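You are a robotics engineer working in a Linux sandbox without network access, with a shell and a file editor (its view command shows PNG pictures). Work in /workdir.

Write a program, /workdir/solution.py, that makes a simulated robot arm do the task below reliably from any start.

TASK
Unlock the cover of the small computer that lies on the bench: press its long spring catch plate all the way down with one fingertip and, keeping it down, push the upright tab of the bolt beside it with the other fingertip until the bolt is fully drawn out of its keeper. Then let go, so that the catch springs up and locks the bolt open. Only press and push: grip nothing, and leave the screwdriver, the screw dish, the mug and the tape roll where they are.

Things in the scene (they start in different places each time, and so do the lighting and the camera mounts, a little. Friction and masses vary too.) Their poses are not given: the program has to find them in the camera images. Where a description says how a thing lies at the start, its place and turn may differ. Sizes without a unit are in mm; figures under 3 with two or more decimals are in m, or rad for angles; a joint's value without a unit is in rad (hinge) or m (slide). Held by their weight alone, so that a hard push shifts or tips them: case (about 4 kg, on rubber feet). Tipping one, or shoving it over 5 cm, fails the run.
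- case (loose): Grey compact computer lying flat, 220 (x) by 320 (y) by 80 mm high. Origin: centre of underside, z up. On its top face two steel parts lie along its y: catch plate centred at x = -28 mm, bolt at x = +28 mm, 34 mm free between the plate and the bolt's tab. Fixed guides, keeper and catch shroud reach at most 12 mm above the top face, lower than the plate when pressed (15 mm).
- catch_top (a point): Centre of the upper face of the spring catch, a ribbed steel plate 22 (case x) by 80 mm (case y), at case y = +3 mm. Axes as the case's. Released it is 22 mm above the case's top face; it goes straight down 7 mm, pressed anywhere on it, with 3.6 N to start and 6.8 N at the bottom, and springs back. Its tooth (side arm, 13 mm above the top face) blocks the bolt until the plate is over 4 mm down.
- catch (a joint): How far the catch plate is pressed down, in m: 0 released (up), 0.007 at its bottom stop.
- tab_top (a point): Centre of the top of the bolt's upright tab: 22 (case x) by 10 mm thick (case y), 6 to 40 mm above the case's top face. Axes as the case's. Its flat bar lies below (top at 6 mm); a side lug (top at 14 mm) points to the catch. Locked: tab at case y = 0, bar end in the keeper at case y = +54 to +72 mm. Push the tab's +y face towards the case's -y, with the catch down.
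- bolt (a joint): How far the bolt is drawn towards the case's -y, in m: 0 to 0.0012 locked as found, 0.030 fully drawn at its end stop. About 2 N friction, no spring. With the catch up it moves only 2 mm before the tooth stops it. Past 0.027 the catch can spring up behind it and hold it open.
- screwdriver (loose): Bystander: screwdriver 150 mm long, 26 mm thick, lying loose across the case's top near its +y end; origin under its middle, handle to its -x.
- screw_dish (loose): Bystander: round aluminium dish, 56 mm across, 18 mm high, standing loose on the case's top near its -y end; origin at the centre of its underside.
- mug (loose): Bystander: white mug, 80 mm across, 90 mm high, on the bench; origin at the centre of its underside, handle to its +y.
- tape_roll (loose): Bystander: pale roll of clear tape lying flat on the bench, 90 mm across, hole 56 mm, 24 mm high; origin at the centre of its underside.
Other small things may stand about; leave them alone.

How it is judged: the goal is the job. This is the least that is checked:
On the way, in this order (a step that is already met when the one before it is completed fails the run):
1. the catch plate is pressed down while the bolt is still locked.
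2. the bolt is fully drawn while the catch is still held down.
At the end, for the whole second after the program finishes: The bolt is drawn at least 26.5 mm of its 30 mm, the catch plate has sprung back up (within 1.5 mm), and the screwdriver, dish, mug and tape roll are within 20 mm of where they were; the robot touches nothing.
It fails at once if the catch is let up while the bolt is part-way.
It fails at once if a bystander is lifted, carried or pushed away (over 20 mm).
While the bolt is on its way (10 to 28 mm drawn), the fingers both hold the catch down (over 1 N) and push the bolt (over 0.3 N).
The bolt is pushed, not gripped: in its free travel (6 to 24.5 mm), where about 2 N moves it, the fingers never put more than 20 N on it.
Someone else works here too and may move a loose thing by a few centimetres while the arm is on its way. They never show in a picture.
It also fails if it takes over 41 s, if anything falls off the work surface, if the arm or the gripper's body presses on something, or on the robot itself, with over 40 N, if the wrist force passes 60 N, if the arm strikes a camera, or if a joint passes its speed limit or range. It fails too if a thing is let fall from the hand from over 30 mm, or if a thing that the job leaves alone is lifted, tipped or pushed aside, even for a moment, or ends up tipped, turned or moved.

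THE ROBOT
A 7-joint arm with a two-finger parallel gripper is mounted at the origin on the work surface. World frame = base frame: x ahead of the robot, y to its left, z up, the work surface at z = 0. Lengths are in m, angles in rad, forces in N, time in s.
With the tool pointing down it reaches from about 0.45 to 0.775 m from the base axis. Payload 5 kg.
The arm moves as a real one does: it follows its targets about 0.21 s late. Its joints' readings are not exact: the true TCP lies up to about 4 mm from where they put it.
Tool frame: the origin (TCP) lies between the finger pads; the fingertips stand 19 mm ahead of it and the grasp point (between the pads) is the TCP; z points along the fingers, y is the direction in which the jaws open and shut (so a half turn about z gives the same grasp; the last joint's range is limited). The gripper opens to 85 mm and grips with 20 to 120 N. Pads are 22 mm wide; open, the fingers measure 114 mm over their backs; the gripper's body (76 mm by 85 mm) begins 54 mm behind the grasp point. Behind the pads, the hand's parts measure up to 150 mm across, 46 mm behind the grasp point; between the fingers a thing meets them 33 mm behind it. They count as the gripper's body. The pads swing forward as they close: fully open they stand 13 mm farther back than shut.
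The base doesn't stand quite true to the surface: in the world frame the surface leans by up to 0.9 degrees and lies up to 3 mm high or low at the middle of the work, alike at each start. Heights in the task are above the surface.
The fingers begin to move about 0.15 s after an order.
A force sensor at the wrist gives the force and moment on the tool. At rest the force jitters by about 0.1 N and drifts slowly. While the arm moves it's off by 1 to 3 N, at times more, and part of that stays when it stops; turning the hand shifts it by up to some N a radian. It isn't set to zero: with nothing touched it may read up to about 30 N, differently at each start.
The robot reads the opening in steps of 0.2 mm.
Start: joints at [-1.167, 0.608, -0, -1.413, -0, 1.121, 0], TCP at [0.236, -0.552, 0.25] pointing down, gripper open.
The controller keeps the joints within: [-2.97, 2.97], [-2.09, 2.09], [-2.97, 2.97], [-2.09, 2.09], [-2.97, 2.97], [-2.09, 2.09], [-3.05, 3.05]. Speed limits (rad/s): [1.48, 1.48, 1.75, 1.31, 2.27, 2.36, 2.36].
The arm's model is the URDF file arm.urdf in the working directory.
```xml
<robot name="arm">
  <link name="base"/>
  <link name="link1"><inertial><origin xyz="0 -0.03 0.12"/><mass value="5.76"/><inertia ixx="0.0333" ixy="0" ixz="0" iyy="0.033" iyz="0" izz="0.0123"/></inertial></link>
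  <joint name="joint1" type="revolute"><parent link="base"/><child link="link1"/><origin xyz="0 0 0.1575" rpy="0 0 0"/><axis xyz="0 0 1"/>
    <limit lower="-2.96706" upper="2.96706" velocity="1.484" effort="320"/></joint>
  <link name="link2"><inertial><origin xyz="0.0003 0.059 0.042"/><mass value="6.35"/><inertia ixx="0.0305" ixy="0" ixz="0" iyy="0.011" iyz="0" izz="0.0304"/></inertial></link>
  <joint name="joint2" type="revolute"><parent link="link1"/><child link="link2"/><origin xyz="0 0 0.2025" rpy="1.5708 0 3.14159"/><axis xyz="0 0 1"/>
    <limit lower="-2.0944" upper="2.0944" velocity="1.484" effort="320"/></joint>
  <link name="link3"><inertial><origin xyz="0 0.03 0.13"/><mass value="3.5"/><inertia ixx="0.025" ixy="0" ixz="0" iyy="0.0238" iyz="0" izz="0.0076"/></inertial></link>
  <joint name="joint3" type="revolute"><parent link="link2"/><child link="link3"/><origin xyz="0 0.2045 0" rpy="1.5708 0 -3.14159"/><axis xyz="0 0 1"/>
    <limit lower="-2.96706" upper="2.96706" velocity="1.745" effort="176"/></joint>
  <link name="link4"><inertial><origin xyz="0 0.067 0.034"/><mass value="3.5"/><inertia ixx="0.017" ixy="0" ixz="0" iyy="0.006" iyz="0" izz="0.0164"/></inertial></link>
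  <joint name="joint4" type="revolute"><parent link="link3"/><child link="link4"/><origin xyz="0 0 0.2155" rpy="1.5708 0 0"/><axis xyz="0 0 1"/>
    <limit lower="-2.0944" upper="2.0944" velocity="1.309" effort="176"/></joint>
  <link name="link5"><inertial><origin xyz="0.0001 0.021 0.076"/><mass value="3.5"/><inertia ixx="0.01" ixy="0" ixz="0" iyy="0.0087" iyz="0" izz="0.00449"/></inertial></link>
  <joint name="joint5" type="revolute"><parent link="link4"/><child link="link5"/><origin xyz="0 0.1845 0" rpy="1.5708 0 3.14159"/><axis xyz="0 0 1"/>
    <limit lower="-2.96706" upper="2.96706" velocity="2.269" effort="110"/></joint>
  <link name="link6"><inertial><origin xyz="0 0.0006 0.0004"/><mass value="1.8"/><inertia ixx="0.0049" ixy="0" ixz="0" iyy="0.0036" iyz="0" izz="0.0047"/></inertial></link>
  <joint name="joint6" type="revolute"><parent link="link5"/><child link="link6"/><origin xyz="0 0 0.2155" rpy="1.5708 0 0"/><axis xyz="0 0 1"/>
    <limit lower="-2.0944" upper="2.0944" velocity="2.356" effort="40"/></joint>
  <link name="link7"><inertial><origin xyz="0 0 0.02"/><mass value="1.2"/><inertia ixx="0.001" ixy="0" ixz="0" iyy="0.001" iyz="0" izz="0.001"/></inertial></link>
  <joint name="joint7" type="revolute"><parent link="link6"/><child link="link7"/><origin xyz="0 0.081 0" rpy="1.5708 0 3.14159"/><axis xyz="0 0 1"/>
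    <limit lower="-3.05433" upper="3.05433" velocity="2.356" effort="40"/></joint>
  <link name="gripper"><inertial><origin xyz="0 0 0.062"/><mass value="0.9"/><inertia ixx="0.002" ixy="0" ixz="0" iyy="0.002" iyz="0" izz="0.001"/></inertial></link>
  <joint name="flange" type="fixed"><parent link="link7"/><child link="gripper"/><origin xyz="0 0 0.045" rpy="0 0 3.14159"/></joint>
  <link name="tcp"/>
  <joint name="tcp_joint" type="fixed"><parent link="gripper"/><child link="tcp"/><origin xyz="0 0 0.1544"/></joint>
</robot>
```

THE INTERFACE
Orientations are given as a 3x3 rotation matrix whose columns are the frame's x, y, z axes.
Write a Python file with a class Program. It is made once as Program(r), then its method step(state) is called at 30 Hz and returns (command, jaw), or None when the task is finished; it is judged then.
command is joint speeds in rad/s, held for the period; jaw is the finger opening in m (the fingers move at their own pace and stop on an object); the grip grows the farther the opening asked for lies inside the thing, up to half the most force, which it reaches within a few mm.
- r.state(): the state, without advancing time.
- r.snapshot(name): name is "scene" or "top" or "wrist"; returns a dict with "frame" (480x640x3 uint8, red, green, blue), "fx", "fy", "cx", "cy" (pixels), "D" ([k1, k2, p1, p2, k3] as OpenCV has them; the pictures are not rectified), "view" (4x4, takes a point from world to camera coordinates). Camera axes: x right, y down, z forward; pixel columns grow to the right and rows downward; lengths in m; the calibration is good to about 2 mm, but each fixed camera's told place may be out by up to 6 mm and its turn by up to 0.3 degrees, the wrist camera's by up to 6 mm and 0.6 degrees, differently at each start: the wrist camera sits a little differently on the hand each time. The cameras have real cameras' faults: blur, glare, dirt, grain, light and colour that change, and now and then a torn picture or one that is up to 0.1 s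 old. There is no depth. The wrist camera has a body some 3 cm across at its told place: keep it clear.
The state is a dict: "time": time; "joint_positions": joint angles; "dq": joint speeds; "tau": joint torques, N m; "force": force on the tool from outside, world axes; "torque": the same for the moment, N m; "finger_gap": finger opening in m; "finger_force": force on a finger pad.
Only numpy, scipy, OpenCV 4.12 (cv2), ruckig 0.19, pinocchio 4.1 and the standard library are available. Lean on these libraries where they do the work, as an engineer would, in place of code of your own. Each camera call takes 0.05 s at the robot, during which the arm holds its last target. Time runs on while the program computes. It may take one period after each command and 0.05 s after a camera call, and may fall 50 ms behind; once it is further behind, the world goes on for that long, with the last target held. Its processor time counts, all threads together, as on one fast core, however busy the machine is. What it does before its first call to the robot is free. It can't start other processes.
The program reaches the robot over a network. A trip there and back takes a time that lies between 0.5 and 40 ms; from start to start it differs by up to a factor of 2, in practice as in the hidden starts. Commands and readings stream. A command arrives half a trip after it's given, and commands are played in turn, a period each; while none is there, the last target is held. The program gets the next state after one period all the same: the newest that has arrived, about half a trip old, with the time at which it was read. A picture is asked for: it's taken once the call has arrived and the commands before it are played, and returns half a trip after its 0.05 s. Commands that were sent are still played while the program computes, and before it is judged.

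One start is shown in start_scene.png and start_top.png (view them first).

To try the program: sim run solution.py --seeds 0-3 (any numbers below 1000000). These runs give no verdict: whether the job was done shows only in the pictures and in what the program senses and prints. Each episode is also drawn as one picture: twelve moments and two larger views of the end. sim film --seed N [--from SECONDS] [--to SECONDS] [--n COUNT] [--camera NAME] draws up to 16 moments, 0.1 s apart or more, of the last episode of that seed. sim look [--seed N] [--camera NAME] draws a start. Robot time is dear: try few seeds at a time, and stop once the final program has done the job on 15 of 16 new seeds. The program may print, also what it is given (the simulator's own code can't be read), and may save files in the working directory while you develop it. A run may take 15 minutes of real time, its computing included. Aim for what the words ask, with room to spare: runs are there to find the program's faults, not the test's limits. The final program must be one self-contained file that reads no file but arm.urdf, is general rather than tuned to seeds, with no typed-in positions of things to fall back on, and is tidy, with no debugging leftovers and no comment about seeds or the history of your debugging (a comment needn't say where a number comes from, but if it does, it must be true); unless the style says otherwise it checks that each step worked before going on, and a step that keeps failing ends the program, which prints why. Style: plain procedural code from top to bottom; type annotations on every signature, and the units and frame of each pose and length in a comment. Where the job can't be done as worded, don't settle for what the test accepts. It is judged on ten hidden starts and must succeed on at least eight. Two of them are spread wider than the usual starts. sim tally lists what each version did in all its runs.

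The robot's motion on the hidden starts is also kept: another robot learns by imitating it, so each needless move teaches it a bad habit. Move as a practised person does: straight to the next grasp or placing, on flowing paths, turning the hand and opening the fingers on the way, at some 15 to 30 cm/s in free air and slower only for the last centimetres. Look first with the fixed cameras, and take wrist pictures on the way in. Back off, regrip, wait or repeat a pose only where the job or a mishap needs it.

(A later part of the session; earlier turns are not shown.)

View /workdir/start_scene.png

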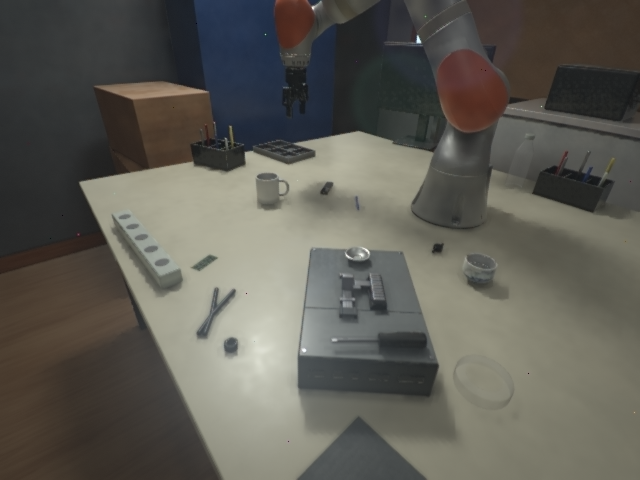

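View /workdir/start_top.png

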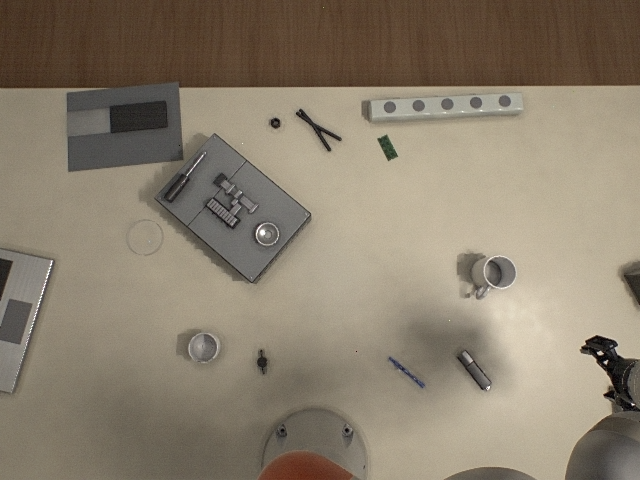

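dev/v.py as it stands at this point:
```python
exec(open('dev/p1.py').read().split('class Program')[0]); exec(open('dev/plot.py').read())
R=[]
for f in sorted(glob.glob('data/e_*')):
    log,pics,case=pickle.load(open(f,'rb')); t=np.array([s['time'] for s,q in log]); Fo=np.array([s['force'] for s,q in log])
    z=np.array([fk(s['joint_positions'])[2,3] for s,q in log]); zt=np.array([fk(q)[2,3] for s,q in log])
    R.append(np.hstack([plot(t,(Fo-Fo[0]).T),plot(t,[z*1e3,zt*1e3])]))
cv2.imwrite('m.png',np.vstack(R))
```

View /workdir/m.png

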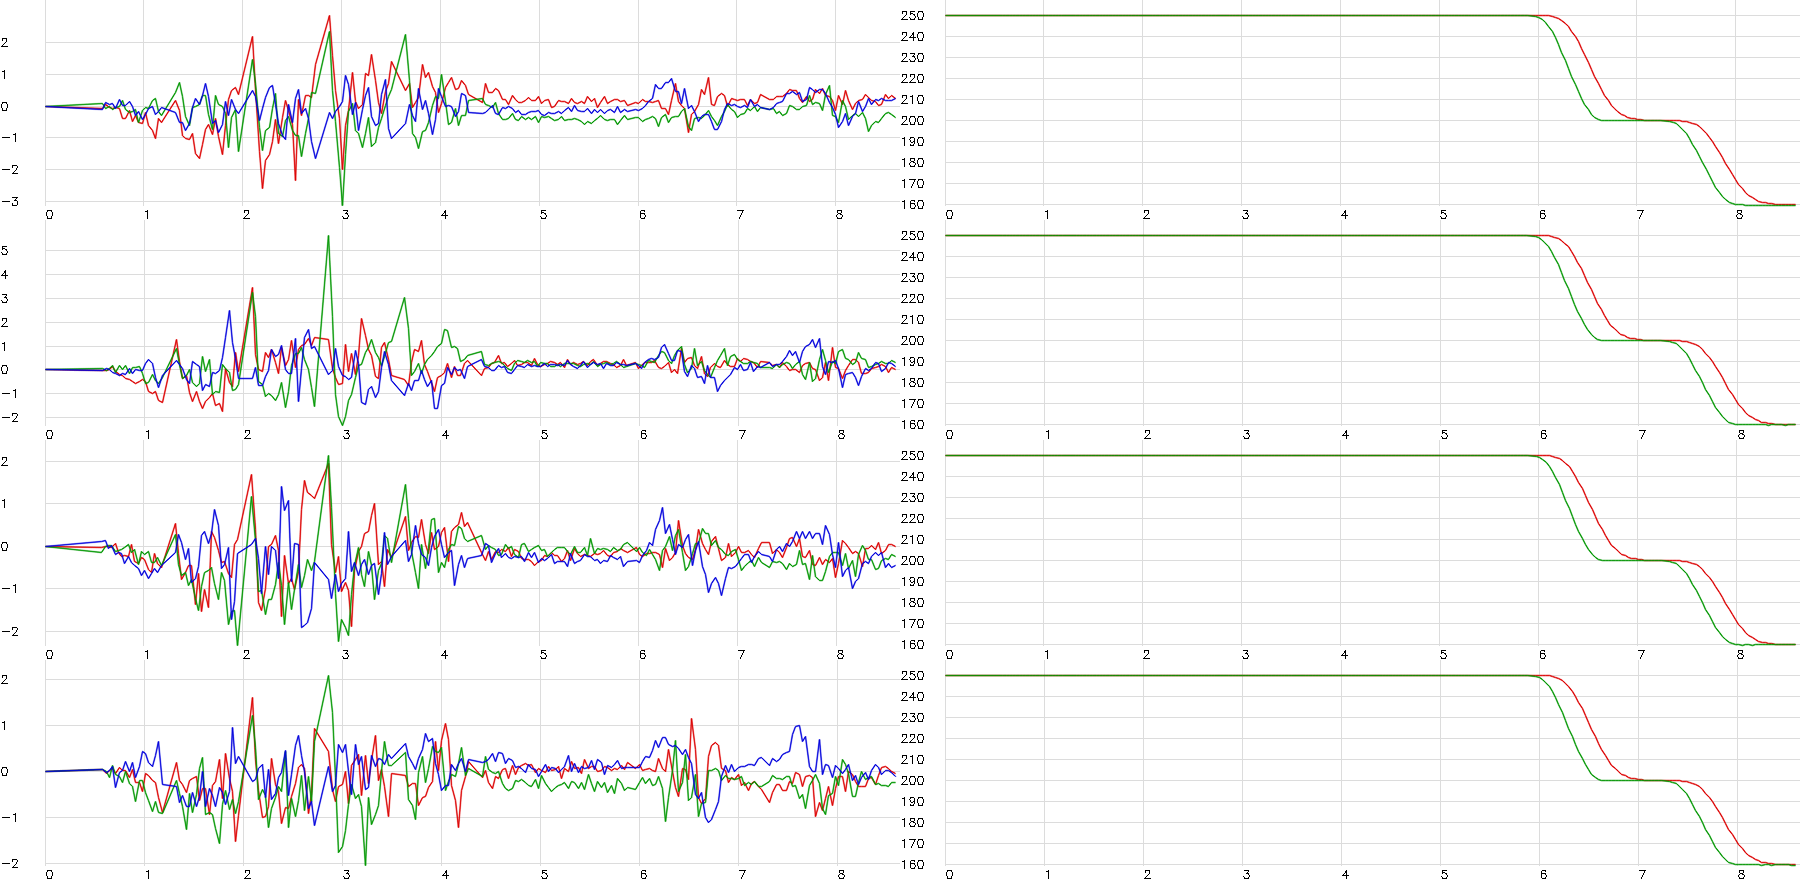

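```bash
cd /workdir; cat > dev/motion.py <<'E'


# ---------------------------------------------------------------- arm
DT = 1 / 30
JAW = 0.0485
TIP = 0.0155
START_Y = 0.025
MODEL = pin.buildModelFromUrdf("arm.urdf")
DATA = MODEL.createData()
TCP = MODEL.getFrameId("tcp")
MOVING = [0, 1, 3, 4, 5, 6]
Steps = Generator[tuple[np.ndarray, float], None, Any]


class Failure(Exception):
    """A step did not work; the message says why."""


@dataclass
class Arm:
    robot: Any
    state: dict[str, Any]
    joints: np.ndarray
    hand: np.ndarray
    forces: list
    mount: np.ndarray


def tool_frame(joints: np.ndarray) -> np.ndarray:
    pin.framesForwardKinematics(MODEL, DATA, np.asarray(joints))
    return DATA.oMf[TCP].homogeneous


def tcp(arm):
    return tool_frame(arm.state["joint_positions"])[:3, 3]


def send(arm: Arm, hand: np.ndarray) -> Steps:
    turn = pin.rpy.rpyToMatrix(np.pi, 0, hand[3])
    joints = arm.joints.copy()
    for _ in range(2):
        frame = tool_frame(joints)
        error = np.r_[hand[:3] - frame[:3, 3], pin.log3(turn @ frame[:3, :3].T)]
        jacobian = pin.computeFrameJacobian(MODEL, DATA, joints, TCP, pin.LOCAL_WORLD_ALIGNED)
        joints[MOVING] += np.linalg.solve(jacobian[:, MOVING], error)
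    speeds = (joints - arm.joints) / DT
    speeds /= max(1.0, np.max(np.abs(speeds) / (0.85 * MODEL.velocityLimit)))
    arm.joints, arm.hand = arm.joints + speeds * DT, np.array(hand)
    yield speeds, JAW
    arm.forces.append(arm.state["force"])


def planner(start, speed, acceleration):
    plan = InputParameter(len(start))
    plan.current_position = plan.target_position = list(start)
    plan.max_velocity, plan.max_acceleration = list(speed), list(acceleration)
    plan.max_jerk = [8 * a for a in acceleration]
    return plan


def advance(plan, goal):
    plan.target_position = list(goal)
    output = OutputParameter(len(goal))
    Ruckig(len(goal), DT).update(plan, output)
    output.pass_to_input(plan)
    return np.array(plan.current_position)


def look(arm, guess):
    shot = arm.robot.snapshot("wrist")
    picture = develop(shot)
    picture.view[:3, 3] += arm.mount
    picture.last_row = 266
    pose = search(picture, np.r_[guess[:3], 0, 0, guess[5]], (0.07, 0.07), np.radians(np.arange(-20, 21, 4)), 0.002)[0]
    pose = refine(picture, pose, CASE, (6, 3, 1.5), np.array([.02, .02, .02, .01, .01, .1]))
    print(round(arm.state['time'],2), 'look', pose.round(4), round(agreement(picture, pose, CASE),2), arm.hand.round(4), tcp(arm).round(4))
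    return pose


def job(robot, arm):
    picture = develop(robot.snapshot("top"))
    wrist = develop(robot.snapshot("wrist"))
    wrist.view = wrist.view @ tool_frame(arm.joints)
    pads = refine(wrist, np.zeros(6), PADS, (12, 5, 2), np.array([.01, .01, .01, 0, 0, 0]))
    arm.mount = wrist.view[:3, :3] @ pads[:3]
    c = search(picture, np.array([.55, 0, 0, 0, 0, 0]), (.27, .45), np.radians(np.arange(-180, 180, 6)), .003)
    c = [refine(picture, x, CASE, (4, 2), np.array([.02, .02, 0, 0, 0, .1])) for x in c[:4]]
    case = max(c, key=lambda x: agreement(picture, x, CASE))
    print('top', case.round(4), pads.round(4))
    x, y, z, yaw = arm.hand
    swing = planner([np.hypot(x, y), np.arctan2(y, x), yaw], [0.15, 0.5, 1.3], [0.5, 1.0, 3.0])
    drop = planner([z], [0.12], [0.4])
    fixes = 0; last = 0
    while True:
        spot = (matrix(case) @ (0, START_Y, CASE_TOP + 0.022, 1))[:3]
        goal = [np.hypot(*spot[:2]), np.arctan2(spot[1], spot[0]), case[5] - np.pi / 2]
        left = np.linalg.norm(spot[:2] - arm.hand[:2])
        if left < 0.05:
            z = spot[2] + TIP + (0.008 if fixes >= 2 and left < 0.002 else 0.033)
        radius, bearing, yaw = advance(swing, goal)
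        height, = advance(drop, [z])
        yield from send(arm, np.array([radius * np.cos(bearing), radius * np.sin(bearing), height, yaw]))
        if fixes < 2 and np.linalg.norm(spot[:2] - tcp(arm)[:2]) < 0.005 and arm.state["time"] > last + .3:
            case = look(arm, case); fixes += 1; last = arm.state["time"]
        if fixes >= 2 and abs(height - spot[2] - TIP - 0.008) < 1e-4:
            break
    print('spot', spot, arm.state['time'])
    zero = np.median(arm.forces[-15:], axis=0)
    back = -matrix(case)[:3, 1]; back[2] = 0
    while (arm.state['force'] - zero)[2] < 11 and arm.hand[2] > spot[2]:
        yield from send(arm, arm.hand + (0, 0, -DT * (0.004), 0))
    for _ in range(20):
        yield from send(arm, arm.hand)
    start = arm.hand.copy()
    while -(arm.state['force'] - zero) @ back < 25 and (arm.hand - start)[:3] @ back < 0.042:
        f = arm.state['force'] - zero
        yield from send(arm, arm.hand + np.r_[back * 0.01 * DT + (0, 0, DT * 0.0002 * (f[2] - 11)), 0])
    for _ in range(20):
        yield from send(arm, arm.hand)
    robot.snapshot('wrist')
    for _ in range(10):
        yield from send(arm, arm.hand + np.r_[-back * 0.006 * DT, 0])
    for i in range(70):
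        yield from send(arm, arm.hand + (0, 0, DT * (0.01 if i<40 else .06), 0))
    for _ in range(12):
        yield from send(arm, arm.hand)
    look(arm, case)


class Program:
    def __init__(self, robot):
        state = robot.state()
        joints = np.array(state["joint_positions"])
        frame = tool_frame(joints)
        self.arm = Arm(robot, state, joints, np.r_[frame[:3, 3], np.arctan2(frame[1, 0], frame[0, 0])], [], np.zeros(3))
        self.steps = job(robot, self.arm)

    def step(self, state):
        self.arm.state = state
        return next(self.steps, None)
E
cat > dev/logger.py <<'E'

import pickle, time, copy, os
np.set_printoptions(suppress=True,linewidth=160)
class _R:
    def __init__(s,r): s.r=r; s.pics=[]
    def state(s): return s.r.state()
    def snapshot(s,n):
        p=s.r.snapshot(n); s.pics.append(dict(p,name=n,view=np.array(p['view']),t=s.t)); return p
_P=Program
class Program:
    def __init__(s,r): s.r=_R(r); s.r.t=0; s.p=_P(s.r); s.log=[]
    def step(s,st):
        s.r.t=st['time']; c=s.p.step(st); s.log.append((st,s.p.arm.hand.copy()))
        if c is None:
            f='data/r_%d.pkl'%(time.time()*1000%1e9); pickle.dump((s.log,s.r.pics),open(f,'wb')); print(f)
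        return c
E
cat > dev/show.py <<'E'
import sys
exec(open('dev/p1.py').read().split('class Program')[0]); exec(open('dev/plot.py').read())
R=[]; n=int(sys.argv[1]); t0=float(sys.argv[2])
for f in sorted(glob.glob('data/r_*'))[-n:]:
    log,pics=pickle.load(open(f,'rb')); t=np.array([s['time'] for s,q in log]); Fo=np.array([s['force'] for s,q in log]); M=np.array([s['torque'] for s,q in log])
    P=np.array([fk(s['joint_positions'])[:3,3] for s,q in log]); H=np.array([q for s,q in log]); k=t>t0
    i=H[:,2].argmin(); a=H[i,3]; A=np.array([[np.cos(a),np.sin(a),0],[-np.sin(a),np.cos(a),0],[0,0,1]])
    Fo=(Fo-Fo[-3:].mean(0))@A.T; M=(M-M[-3:].mean(0))@A.T; P=(P-H[i,:3])@A.T*1e3; Hh=(H[:,:3]-H[i,:3])@A.T*1e3
    g=np.array([s['finger_gap'] for s,q in log])*1e3-48
    R.append(np.hstack([plot(t[k],Fo[k].T,700,300,f+' F: along(r) side(g) up(b)'),plot(t[k],np.clip([P[k,0],Hh[k,0],P[k,2],Hh[k,2]],-45,30),700,300,'along, z'),plot(t[k],[M[k,0]*10,M[k,1]*10,g[k]],500,300,'Mx*10 My*10 gap-48')]))
cv2.imwrite('m.png',np.vstack(R))
E
cat dev/vision.py dev/motion.py dev/logger.py > dev/run.py; sim run dev/run.py --seeds 0-1; python3 dev/show.py 2 4
```

View /workdir/m.png

```text
seed 0: ran (16.91 s, 0.32 s of it while the program computed)
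  peaks (forces smoothed over 0.04 s; joint_speed as a share of its limit): {'wrist_N': 22.99, 'joint_speed': 0.36}
  printed:
    top [ 0.6114 -0.0097  0.      0.      0.     -0.5616] [-0.0039  0.0019 -0.003   0.      0.      0.    ]
    3.52 look [ 0.6089 -0.0138 -0.0063  0.0038 -0.023  -0.5633] 0.75 [ 0.6248  0.0115  0.2118 -2.1324] [0.6243 0.0072 0.2337]
    3.84 look [ 0.6084 -0.0136 -0.0062  0.0025 -0.0191 -0.5606] 0.71 [ 0.6203  0.0086  0.1798 -2.1338] [0.6239 0.0105 0.203 ]
    spot [0.61988815 0.0083972  0.09583169] 4.5667
    15.55 look [ 0.6092 -0.0141 -0.0042 -0.0043 -0.029  -0.5594] 0.67 [ 0.5984 -0.0258  0.1838 -2.1314] [ 0.5985 -0.0258  0.1834]
    data/r_213512570.pkl
seed 1: ran (17.77 s, 0.33 s of it while the program computed)
  peaks (forces smoothed over 0.04 s; joint_speed as a share of its limit): {'wrist_N': 27.9, 'joint_speed': 0.34}
  printed:
    top [0.4641 0.21   0.     0.     0.     0.9785] [-0.003  -0.0041 -0.0018  0.      0.      0.    ]
    4.43 look [ 0.4681  0.2009 -0.0064 -0.0034 -0.0091  0.9714] 0.78 [ 0.4433  0.224   0.2038 -0.5923] [0.4464 0.2216 0.2268]
    4.92 look [ 0.4685  0.2004 -0.0058 -0.0063 -0.0069  0.9698] 0.77 [ 0.4467  0.2144  0.1535 -0.5994] [0.4456 0.2184 0.176 ]
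    spot [0.44696538 0.2143216  0.09601494] 5.5333
    16.43 look [ 0.4698  0.1997 -0.0064 -0.0341 -0.0027  0.9677] 0.63 [ 0.4802  0.1915  0.185  -0.601 ] [0.4803 0.1915 0.1846]
    data/r_213513034.pkl
seed 0 drawn, picture: /workdir/pics/film_8_0.png
seed 1 drawn, picture: /workdir/pics/film_8_1.png
2 run
```

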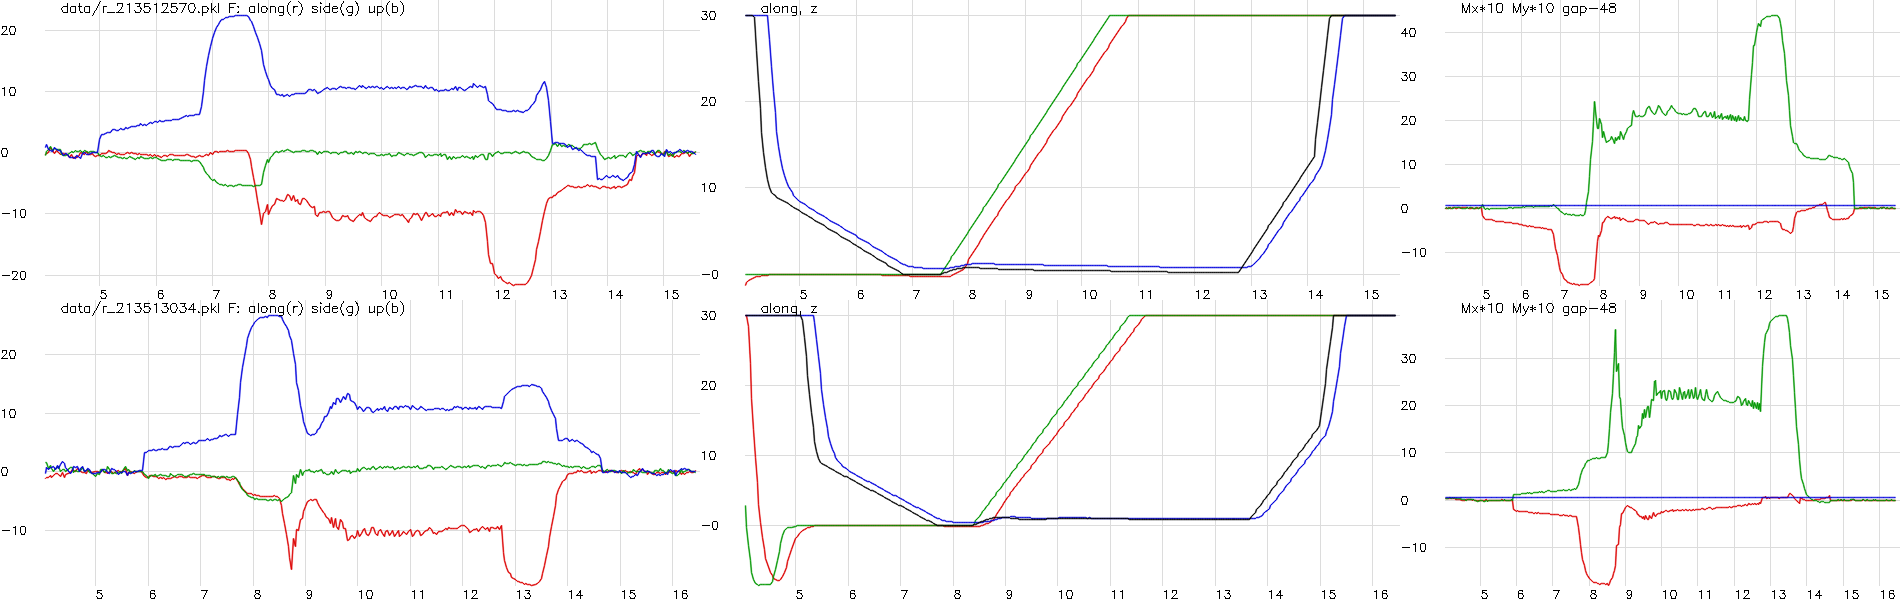

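```bash
cd /workdir; cat > dev/v.py <<'E'
exec(open('dev/tv.py').read().split('p=pickle')[0]); exec(open('dev/motion.py').read())
def pads(g,z): return np.concatenate([edge(*e, spacing=1.0) for s in (-1, 1) for e in (
        ((11, s*(g+.8), z), (11, s*(g+6.8), z), (0, 0, 1)),((9, s*g, z), (-9, s*g, z), (0, 0, 1)),((-11, s*g, z-2), (-11, s*g, z-22), (-1, 0, 0)),((11, s*(g+7.5), z-2), (11, s*(g+7.5), z-14), (0, s, 0)))])
im=[]
for f in sorted(glob.glob('data/r_*'))[-2:]:
    log,pics=pickle.load(open(f,'rb')); T0=tool_frame(log[0][0]['joint_positions'])
    w=develop(pics[1]); w.view=w.view@T0; V=w.view.copy()
    x=refine(w,np.zeros(6),PADS,(12,5,2),np.array([.01,.01,.01,0,0,0])); print('open',x)
    for p in pics[2:]:
        w=develop(p); w.view=V; y=refine(w,x,pads(24.3,15.5),(5,2,2),np.array([.01,.01,.01,0,0,0])); print(y-x,agreement(w,y,pads(24.3,15.5)))
    im.append(np.hstack([draw(p,w,x,pads(24.3,15.5),4)[500:1400,850:1750] for p in pics[-2:]]))
cv2.imwrite('m.png',np.vstack(im))
E
python3 dev/v.py
```

View /workdir/m.png

View /workdir/pics/film_8_0.png

```text
open [-0.0039  0.0019 -0.003   0.      0.      0.    ]
[-0.0009 -0.0001  0.0016  0.      0.      0.    ] 0.7906092937853472
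[-0.0009 -0.0001  0.0012  0.      0.      0.    ] 0.7203307582426886
[ 0.0058 -0.002  -0.0088  0.      0.      0.    ] 0.63030297403594
[-0.0006  0.      0.0005  0.      0.      0.    ] 0.5128987353423463
open [-0.003  -0.0041 -0.0018  0.      0.      0.    ]
[-0.0008 -0.0002  0.0009  0.      0.      0.    ] 0.8110059454007919
[-0.0007 -0.0001  0.0004  0.      0.      0.    ] 0.8381926546450931
[ 0.0002 -0.0001 -0.0009  0.      0.      0.    ] 0.6125882201648373
[-0.0008 -0.0001  0.0007  0.      0.      0.    ] 0.7518433258897215
```

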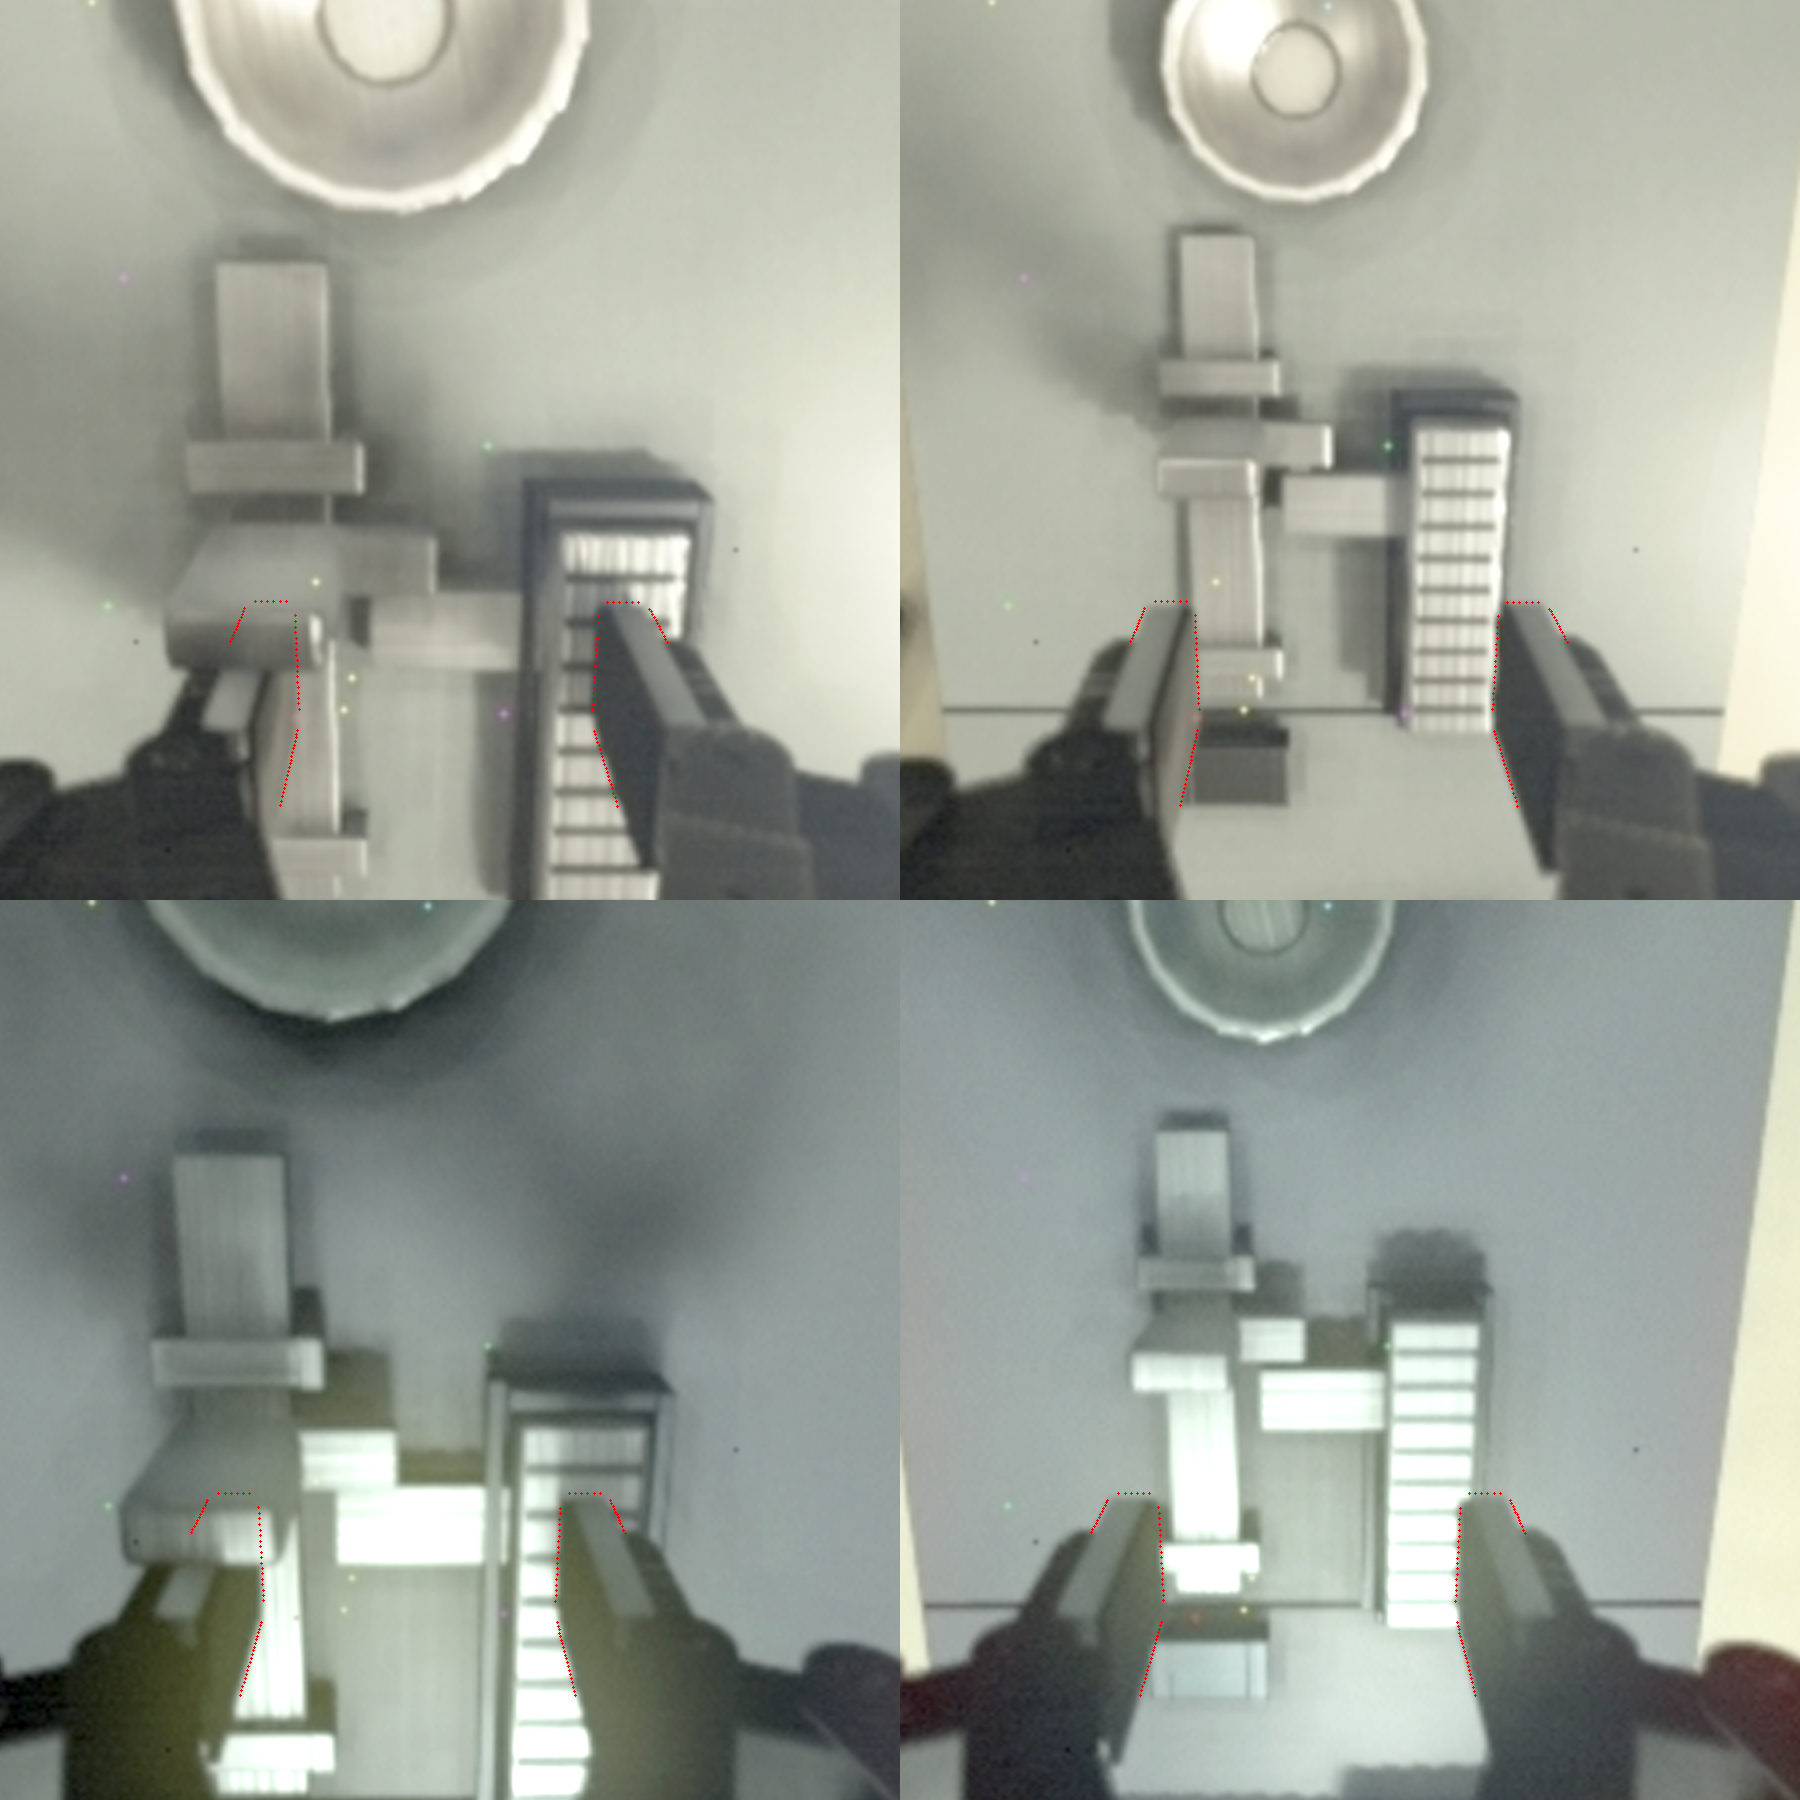

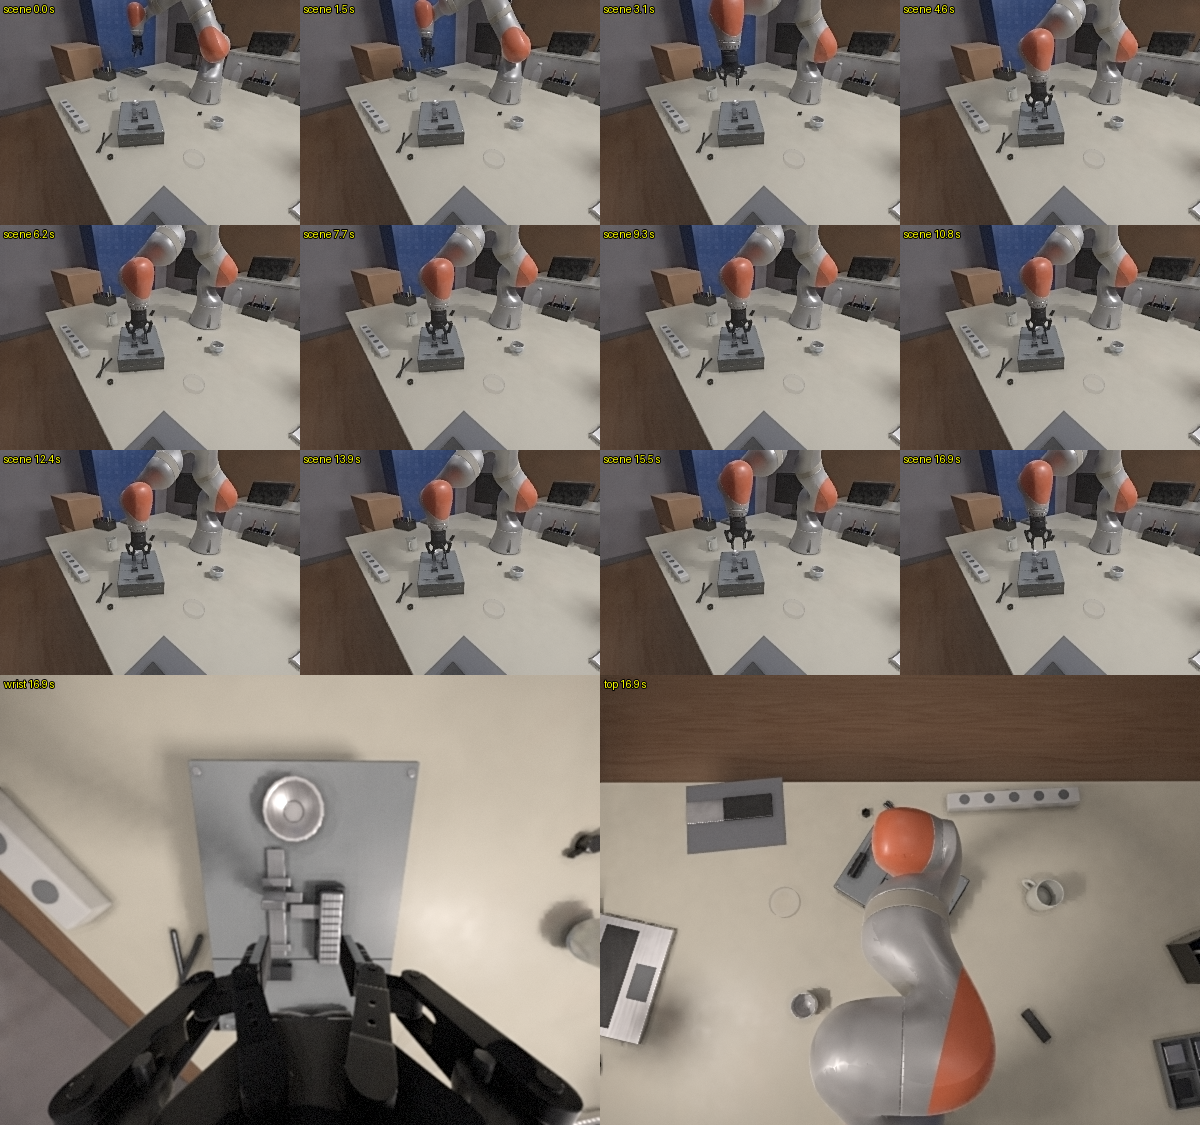

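```bash
cd /workdir; cat > dev/v.py <<'E'
exec(open('dev/tv.py').read().split('p=pickle')[0]); exec(open('dev/motion.py').read())
im=[]
for f,x0 in zip(sorted(glob.glob('data/r_*'))[-2:],([0.6084,-0.0136,-0.0062,0.0025,-0.0191,-0.5606],[0.4685,0.2004,-0.0058,-0.0063,-0.0069,0.9698])):
    log,pics=pickle.load(open(f,'rb')); T0=tool_frame(log[0][0]['joint_positions']); x0=np.array(x0)
    w=develop(pics[1]); w.view=w.view@T0; V=w.view.copy()
    m=V[:3,:3]@refine(w,np.zeros(6),PADS,(12,5,2),np.array([.01,.01,.01,0,0,0]))[:3]
    row=[]
    for k,p in enumerate(pics[2:]):
        w=develop(p); T=np.linalg.inv(p['view'])@V; w.view=w.view.copy(); w.view[:3,3]+=m; w.last_row=266
        d=[0,0,-.007*(k==2)]; b=[0,-.03*(k>=2),0]
        M=np.concatenate([OUTLINE,GUIDES,shifted(CATCH,d),shifted(RIBS,d),shifted(BOLT,b),shifted(face(19,37,-50,-25,6,'xXy'),b)])
        x=refine(w,x0,M,(6,3,2,1.5),np.array([.02,.02,.02,.01,.01,.1]))
        print(k,x,round(agreement(w,x,M),2),'tcp z',T[2,3].round(4),'tcp in case',(np.linalg.inv(matrix(x))@T)[:3,3]-[0,0,.08])
        if k>=2: row.append(draw(p,w,x,M,4)[500:1400,850:1750])
    im.append(np.hstack(row))
cv2.imwrite('m.png',np.vstack(im))
E
python3 dev/v.py
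```

View /workdir/m.png

```text
0 [ 0.6088 -0.0138 -0.0065  0.0024 -0.0233 -0.5628] 0.73 tcp z 0.2403 tcp in case [0.0095 0.0229 0.1665]
1 [ 0.6083 -0.0136 -0.0064  0.0014 -0.0199 -0.5599] 0.69 tcp z 0.2021 tcp in case [0.0045 0.0289 0.1284]
2 [ 0.6076 -0.0129 -0.0055  0.0034 -0.0023 -0.5659] 0.66 tcp z 0.111 tcp in case [-0.0004 -0.0154  0.0365]
3 [ 0.6081 -0.0139 -0.0054 -0.0089 -0.0175 -0.5629] 0.68 tcp z 0.1834 tcp in case [ 0.0015 -0.0169  0.1086]
0 [ 0.4682  0.2009 -0.0063 -0.0036 -0.0091  0.9718] 0.77 tcp z 0.2268 tcp in case [0.007  0.0289 0.1532]
1 [ 0.4686  0.2005 -0.0058 -0.0056 -0.0086  0.9707] 0.76 tcp z 0.1837 tcp in case [0.0046 0.0297 0.1096]
2 [ 0.4689  0.2008 -0.0041 -0.0037 -0.0034  0.9679] 0.71 tcp z 0.1118 tcp in case [-0.0007 -0.0158  0.0359]
3 [ 0.4698  0.1999 -0.0065 -0.0313 -0.0065  0.9689] 0.73 tcp z 0.1846 tcp in case [ 0.0002 -0.0193  0.1106]
```

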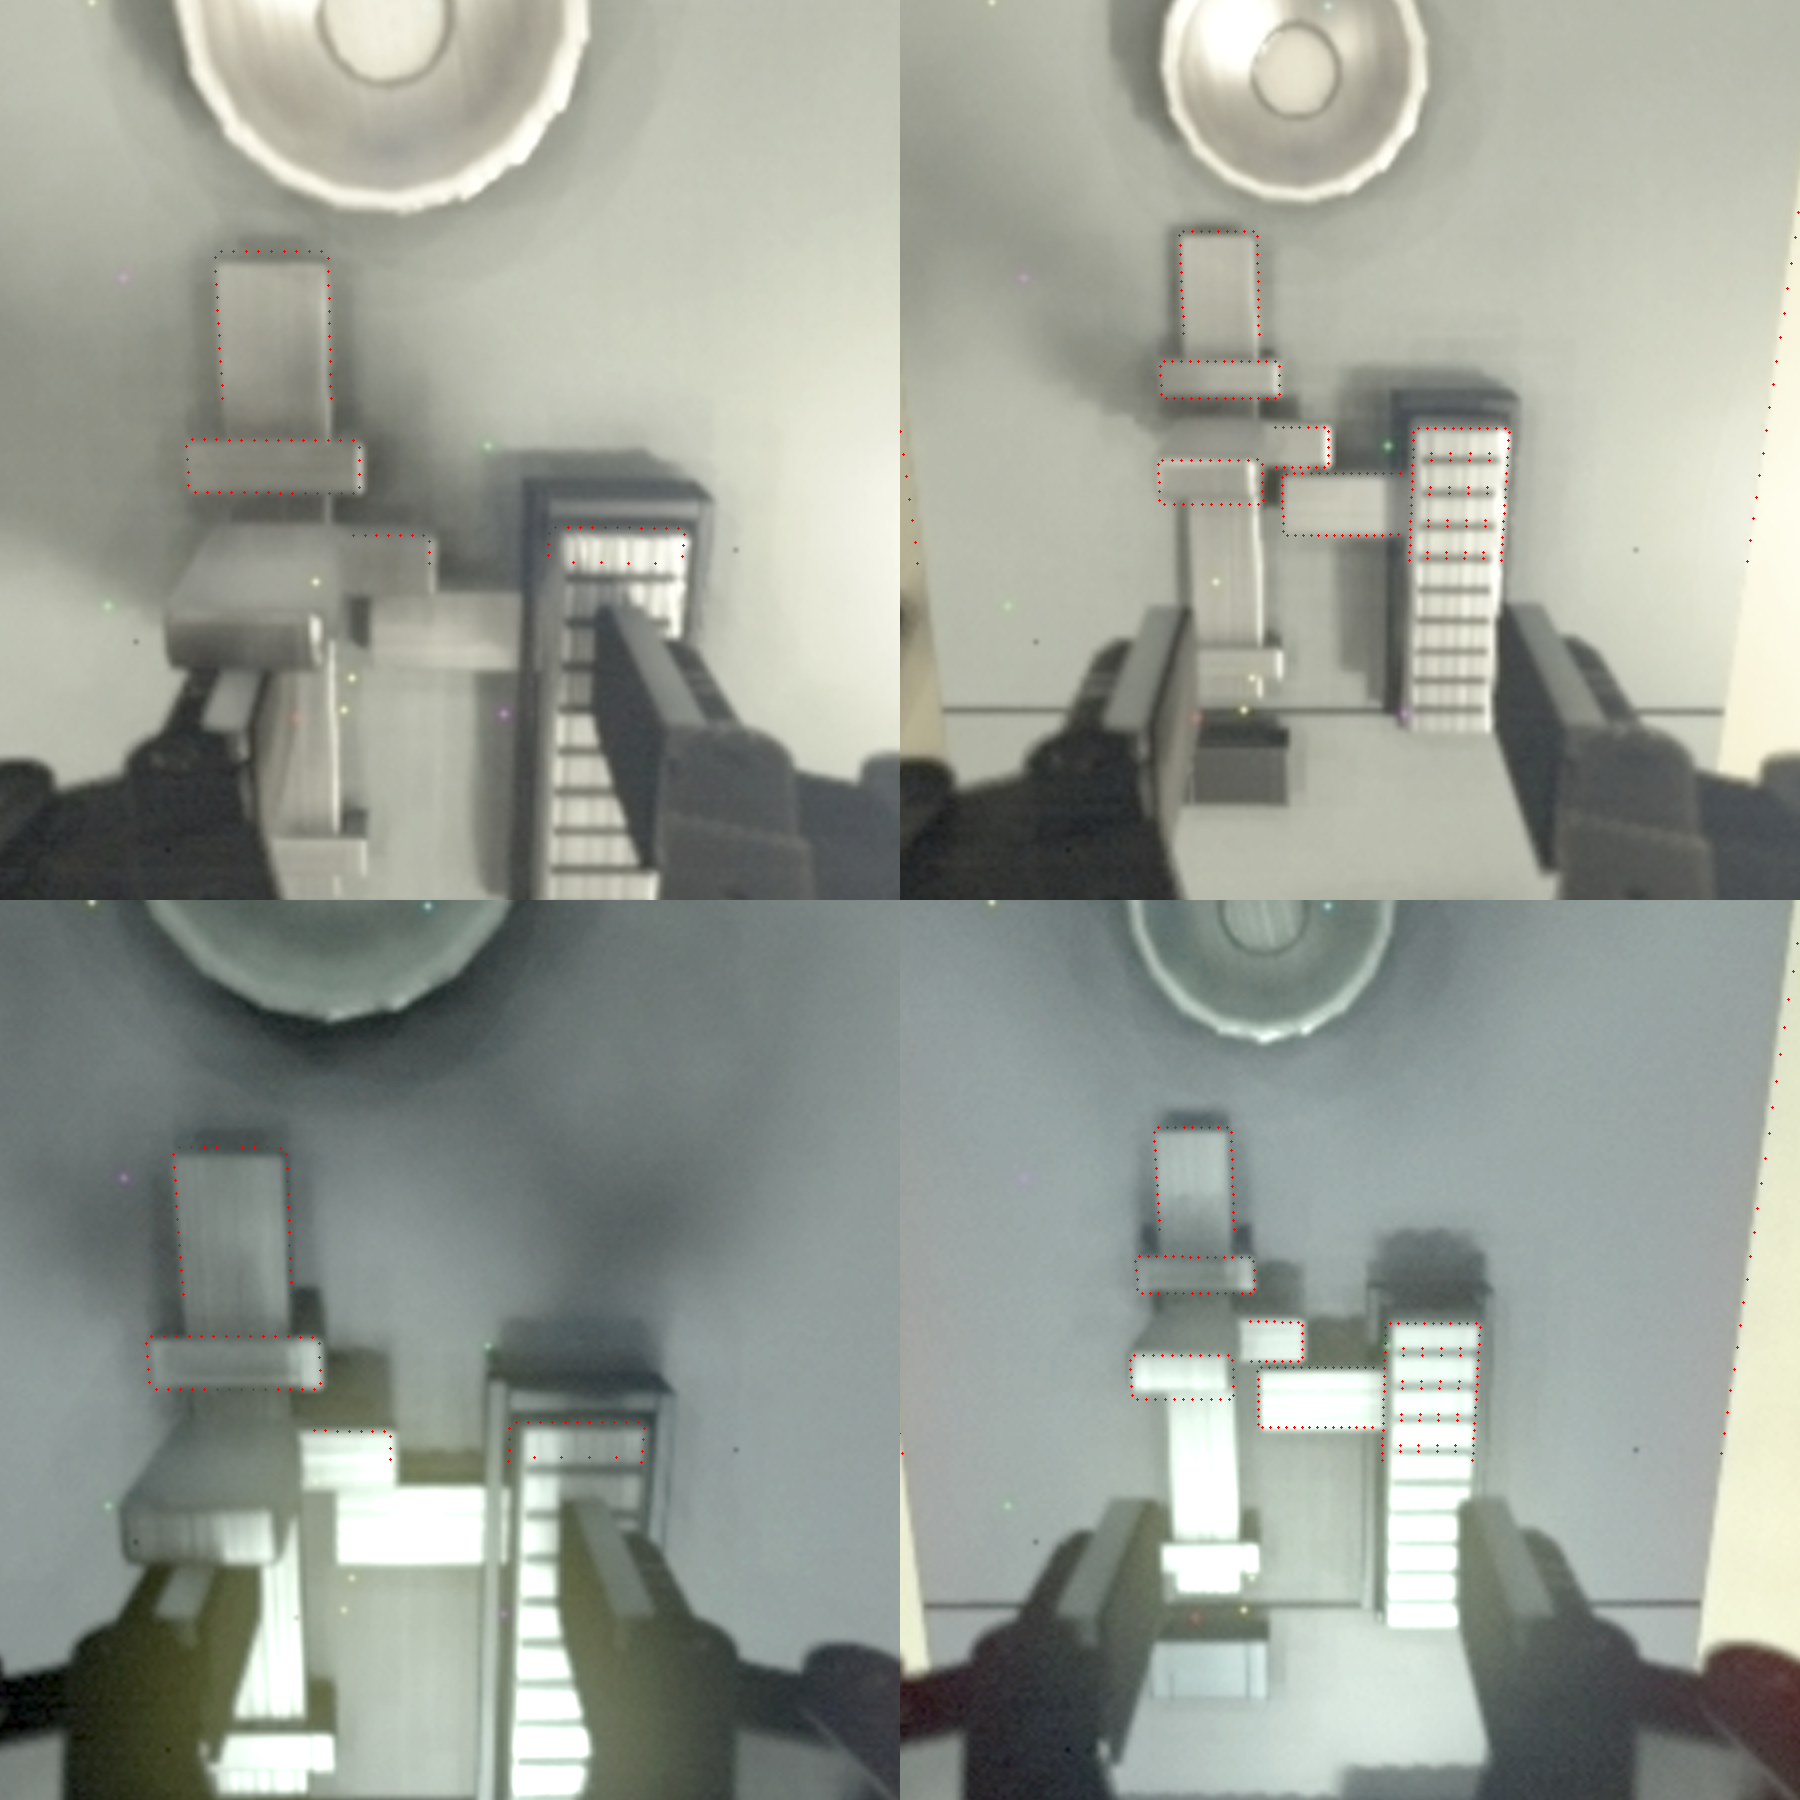

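```bash
cd /workdir; python3 - <<'E'
s=open('dev/show.py').read()
s=s.replace("plot(t[k],[M[k,0]*10,M[k,1]*10,g[k]],500,300,'Mx*10 My*10 gap-48')","plot(t[k],[(-Fo[k,0]+M[k,2]/.028)/2,(-Fo[k,0]-M[k,2]/.028)/2],600,300,'finger pushes')")
open('dev/show.py','w').write(s)
E
python3 dev/show.py 2 4
```

View /workdir/m.png

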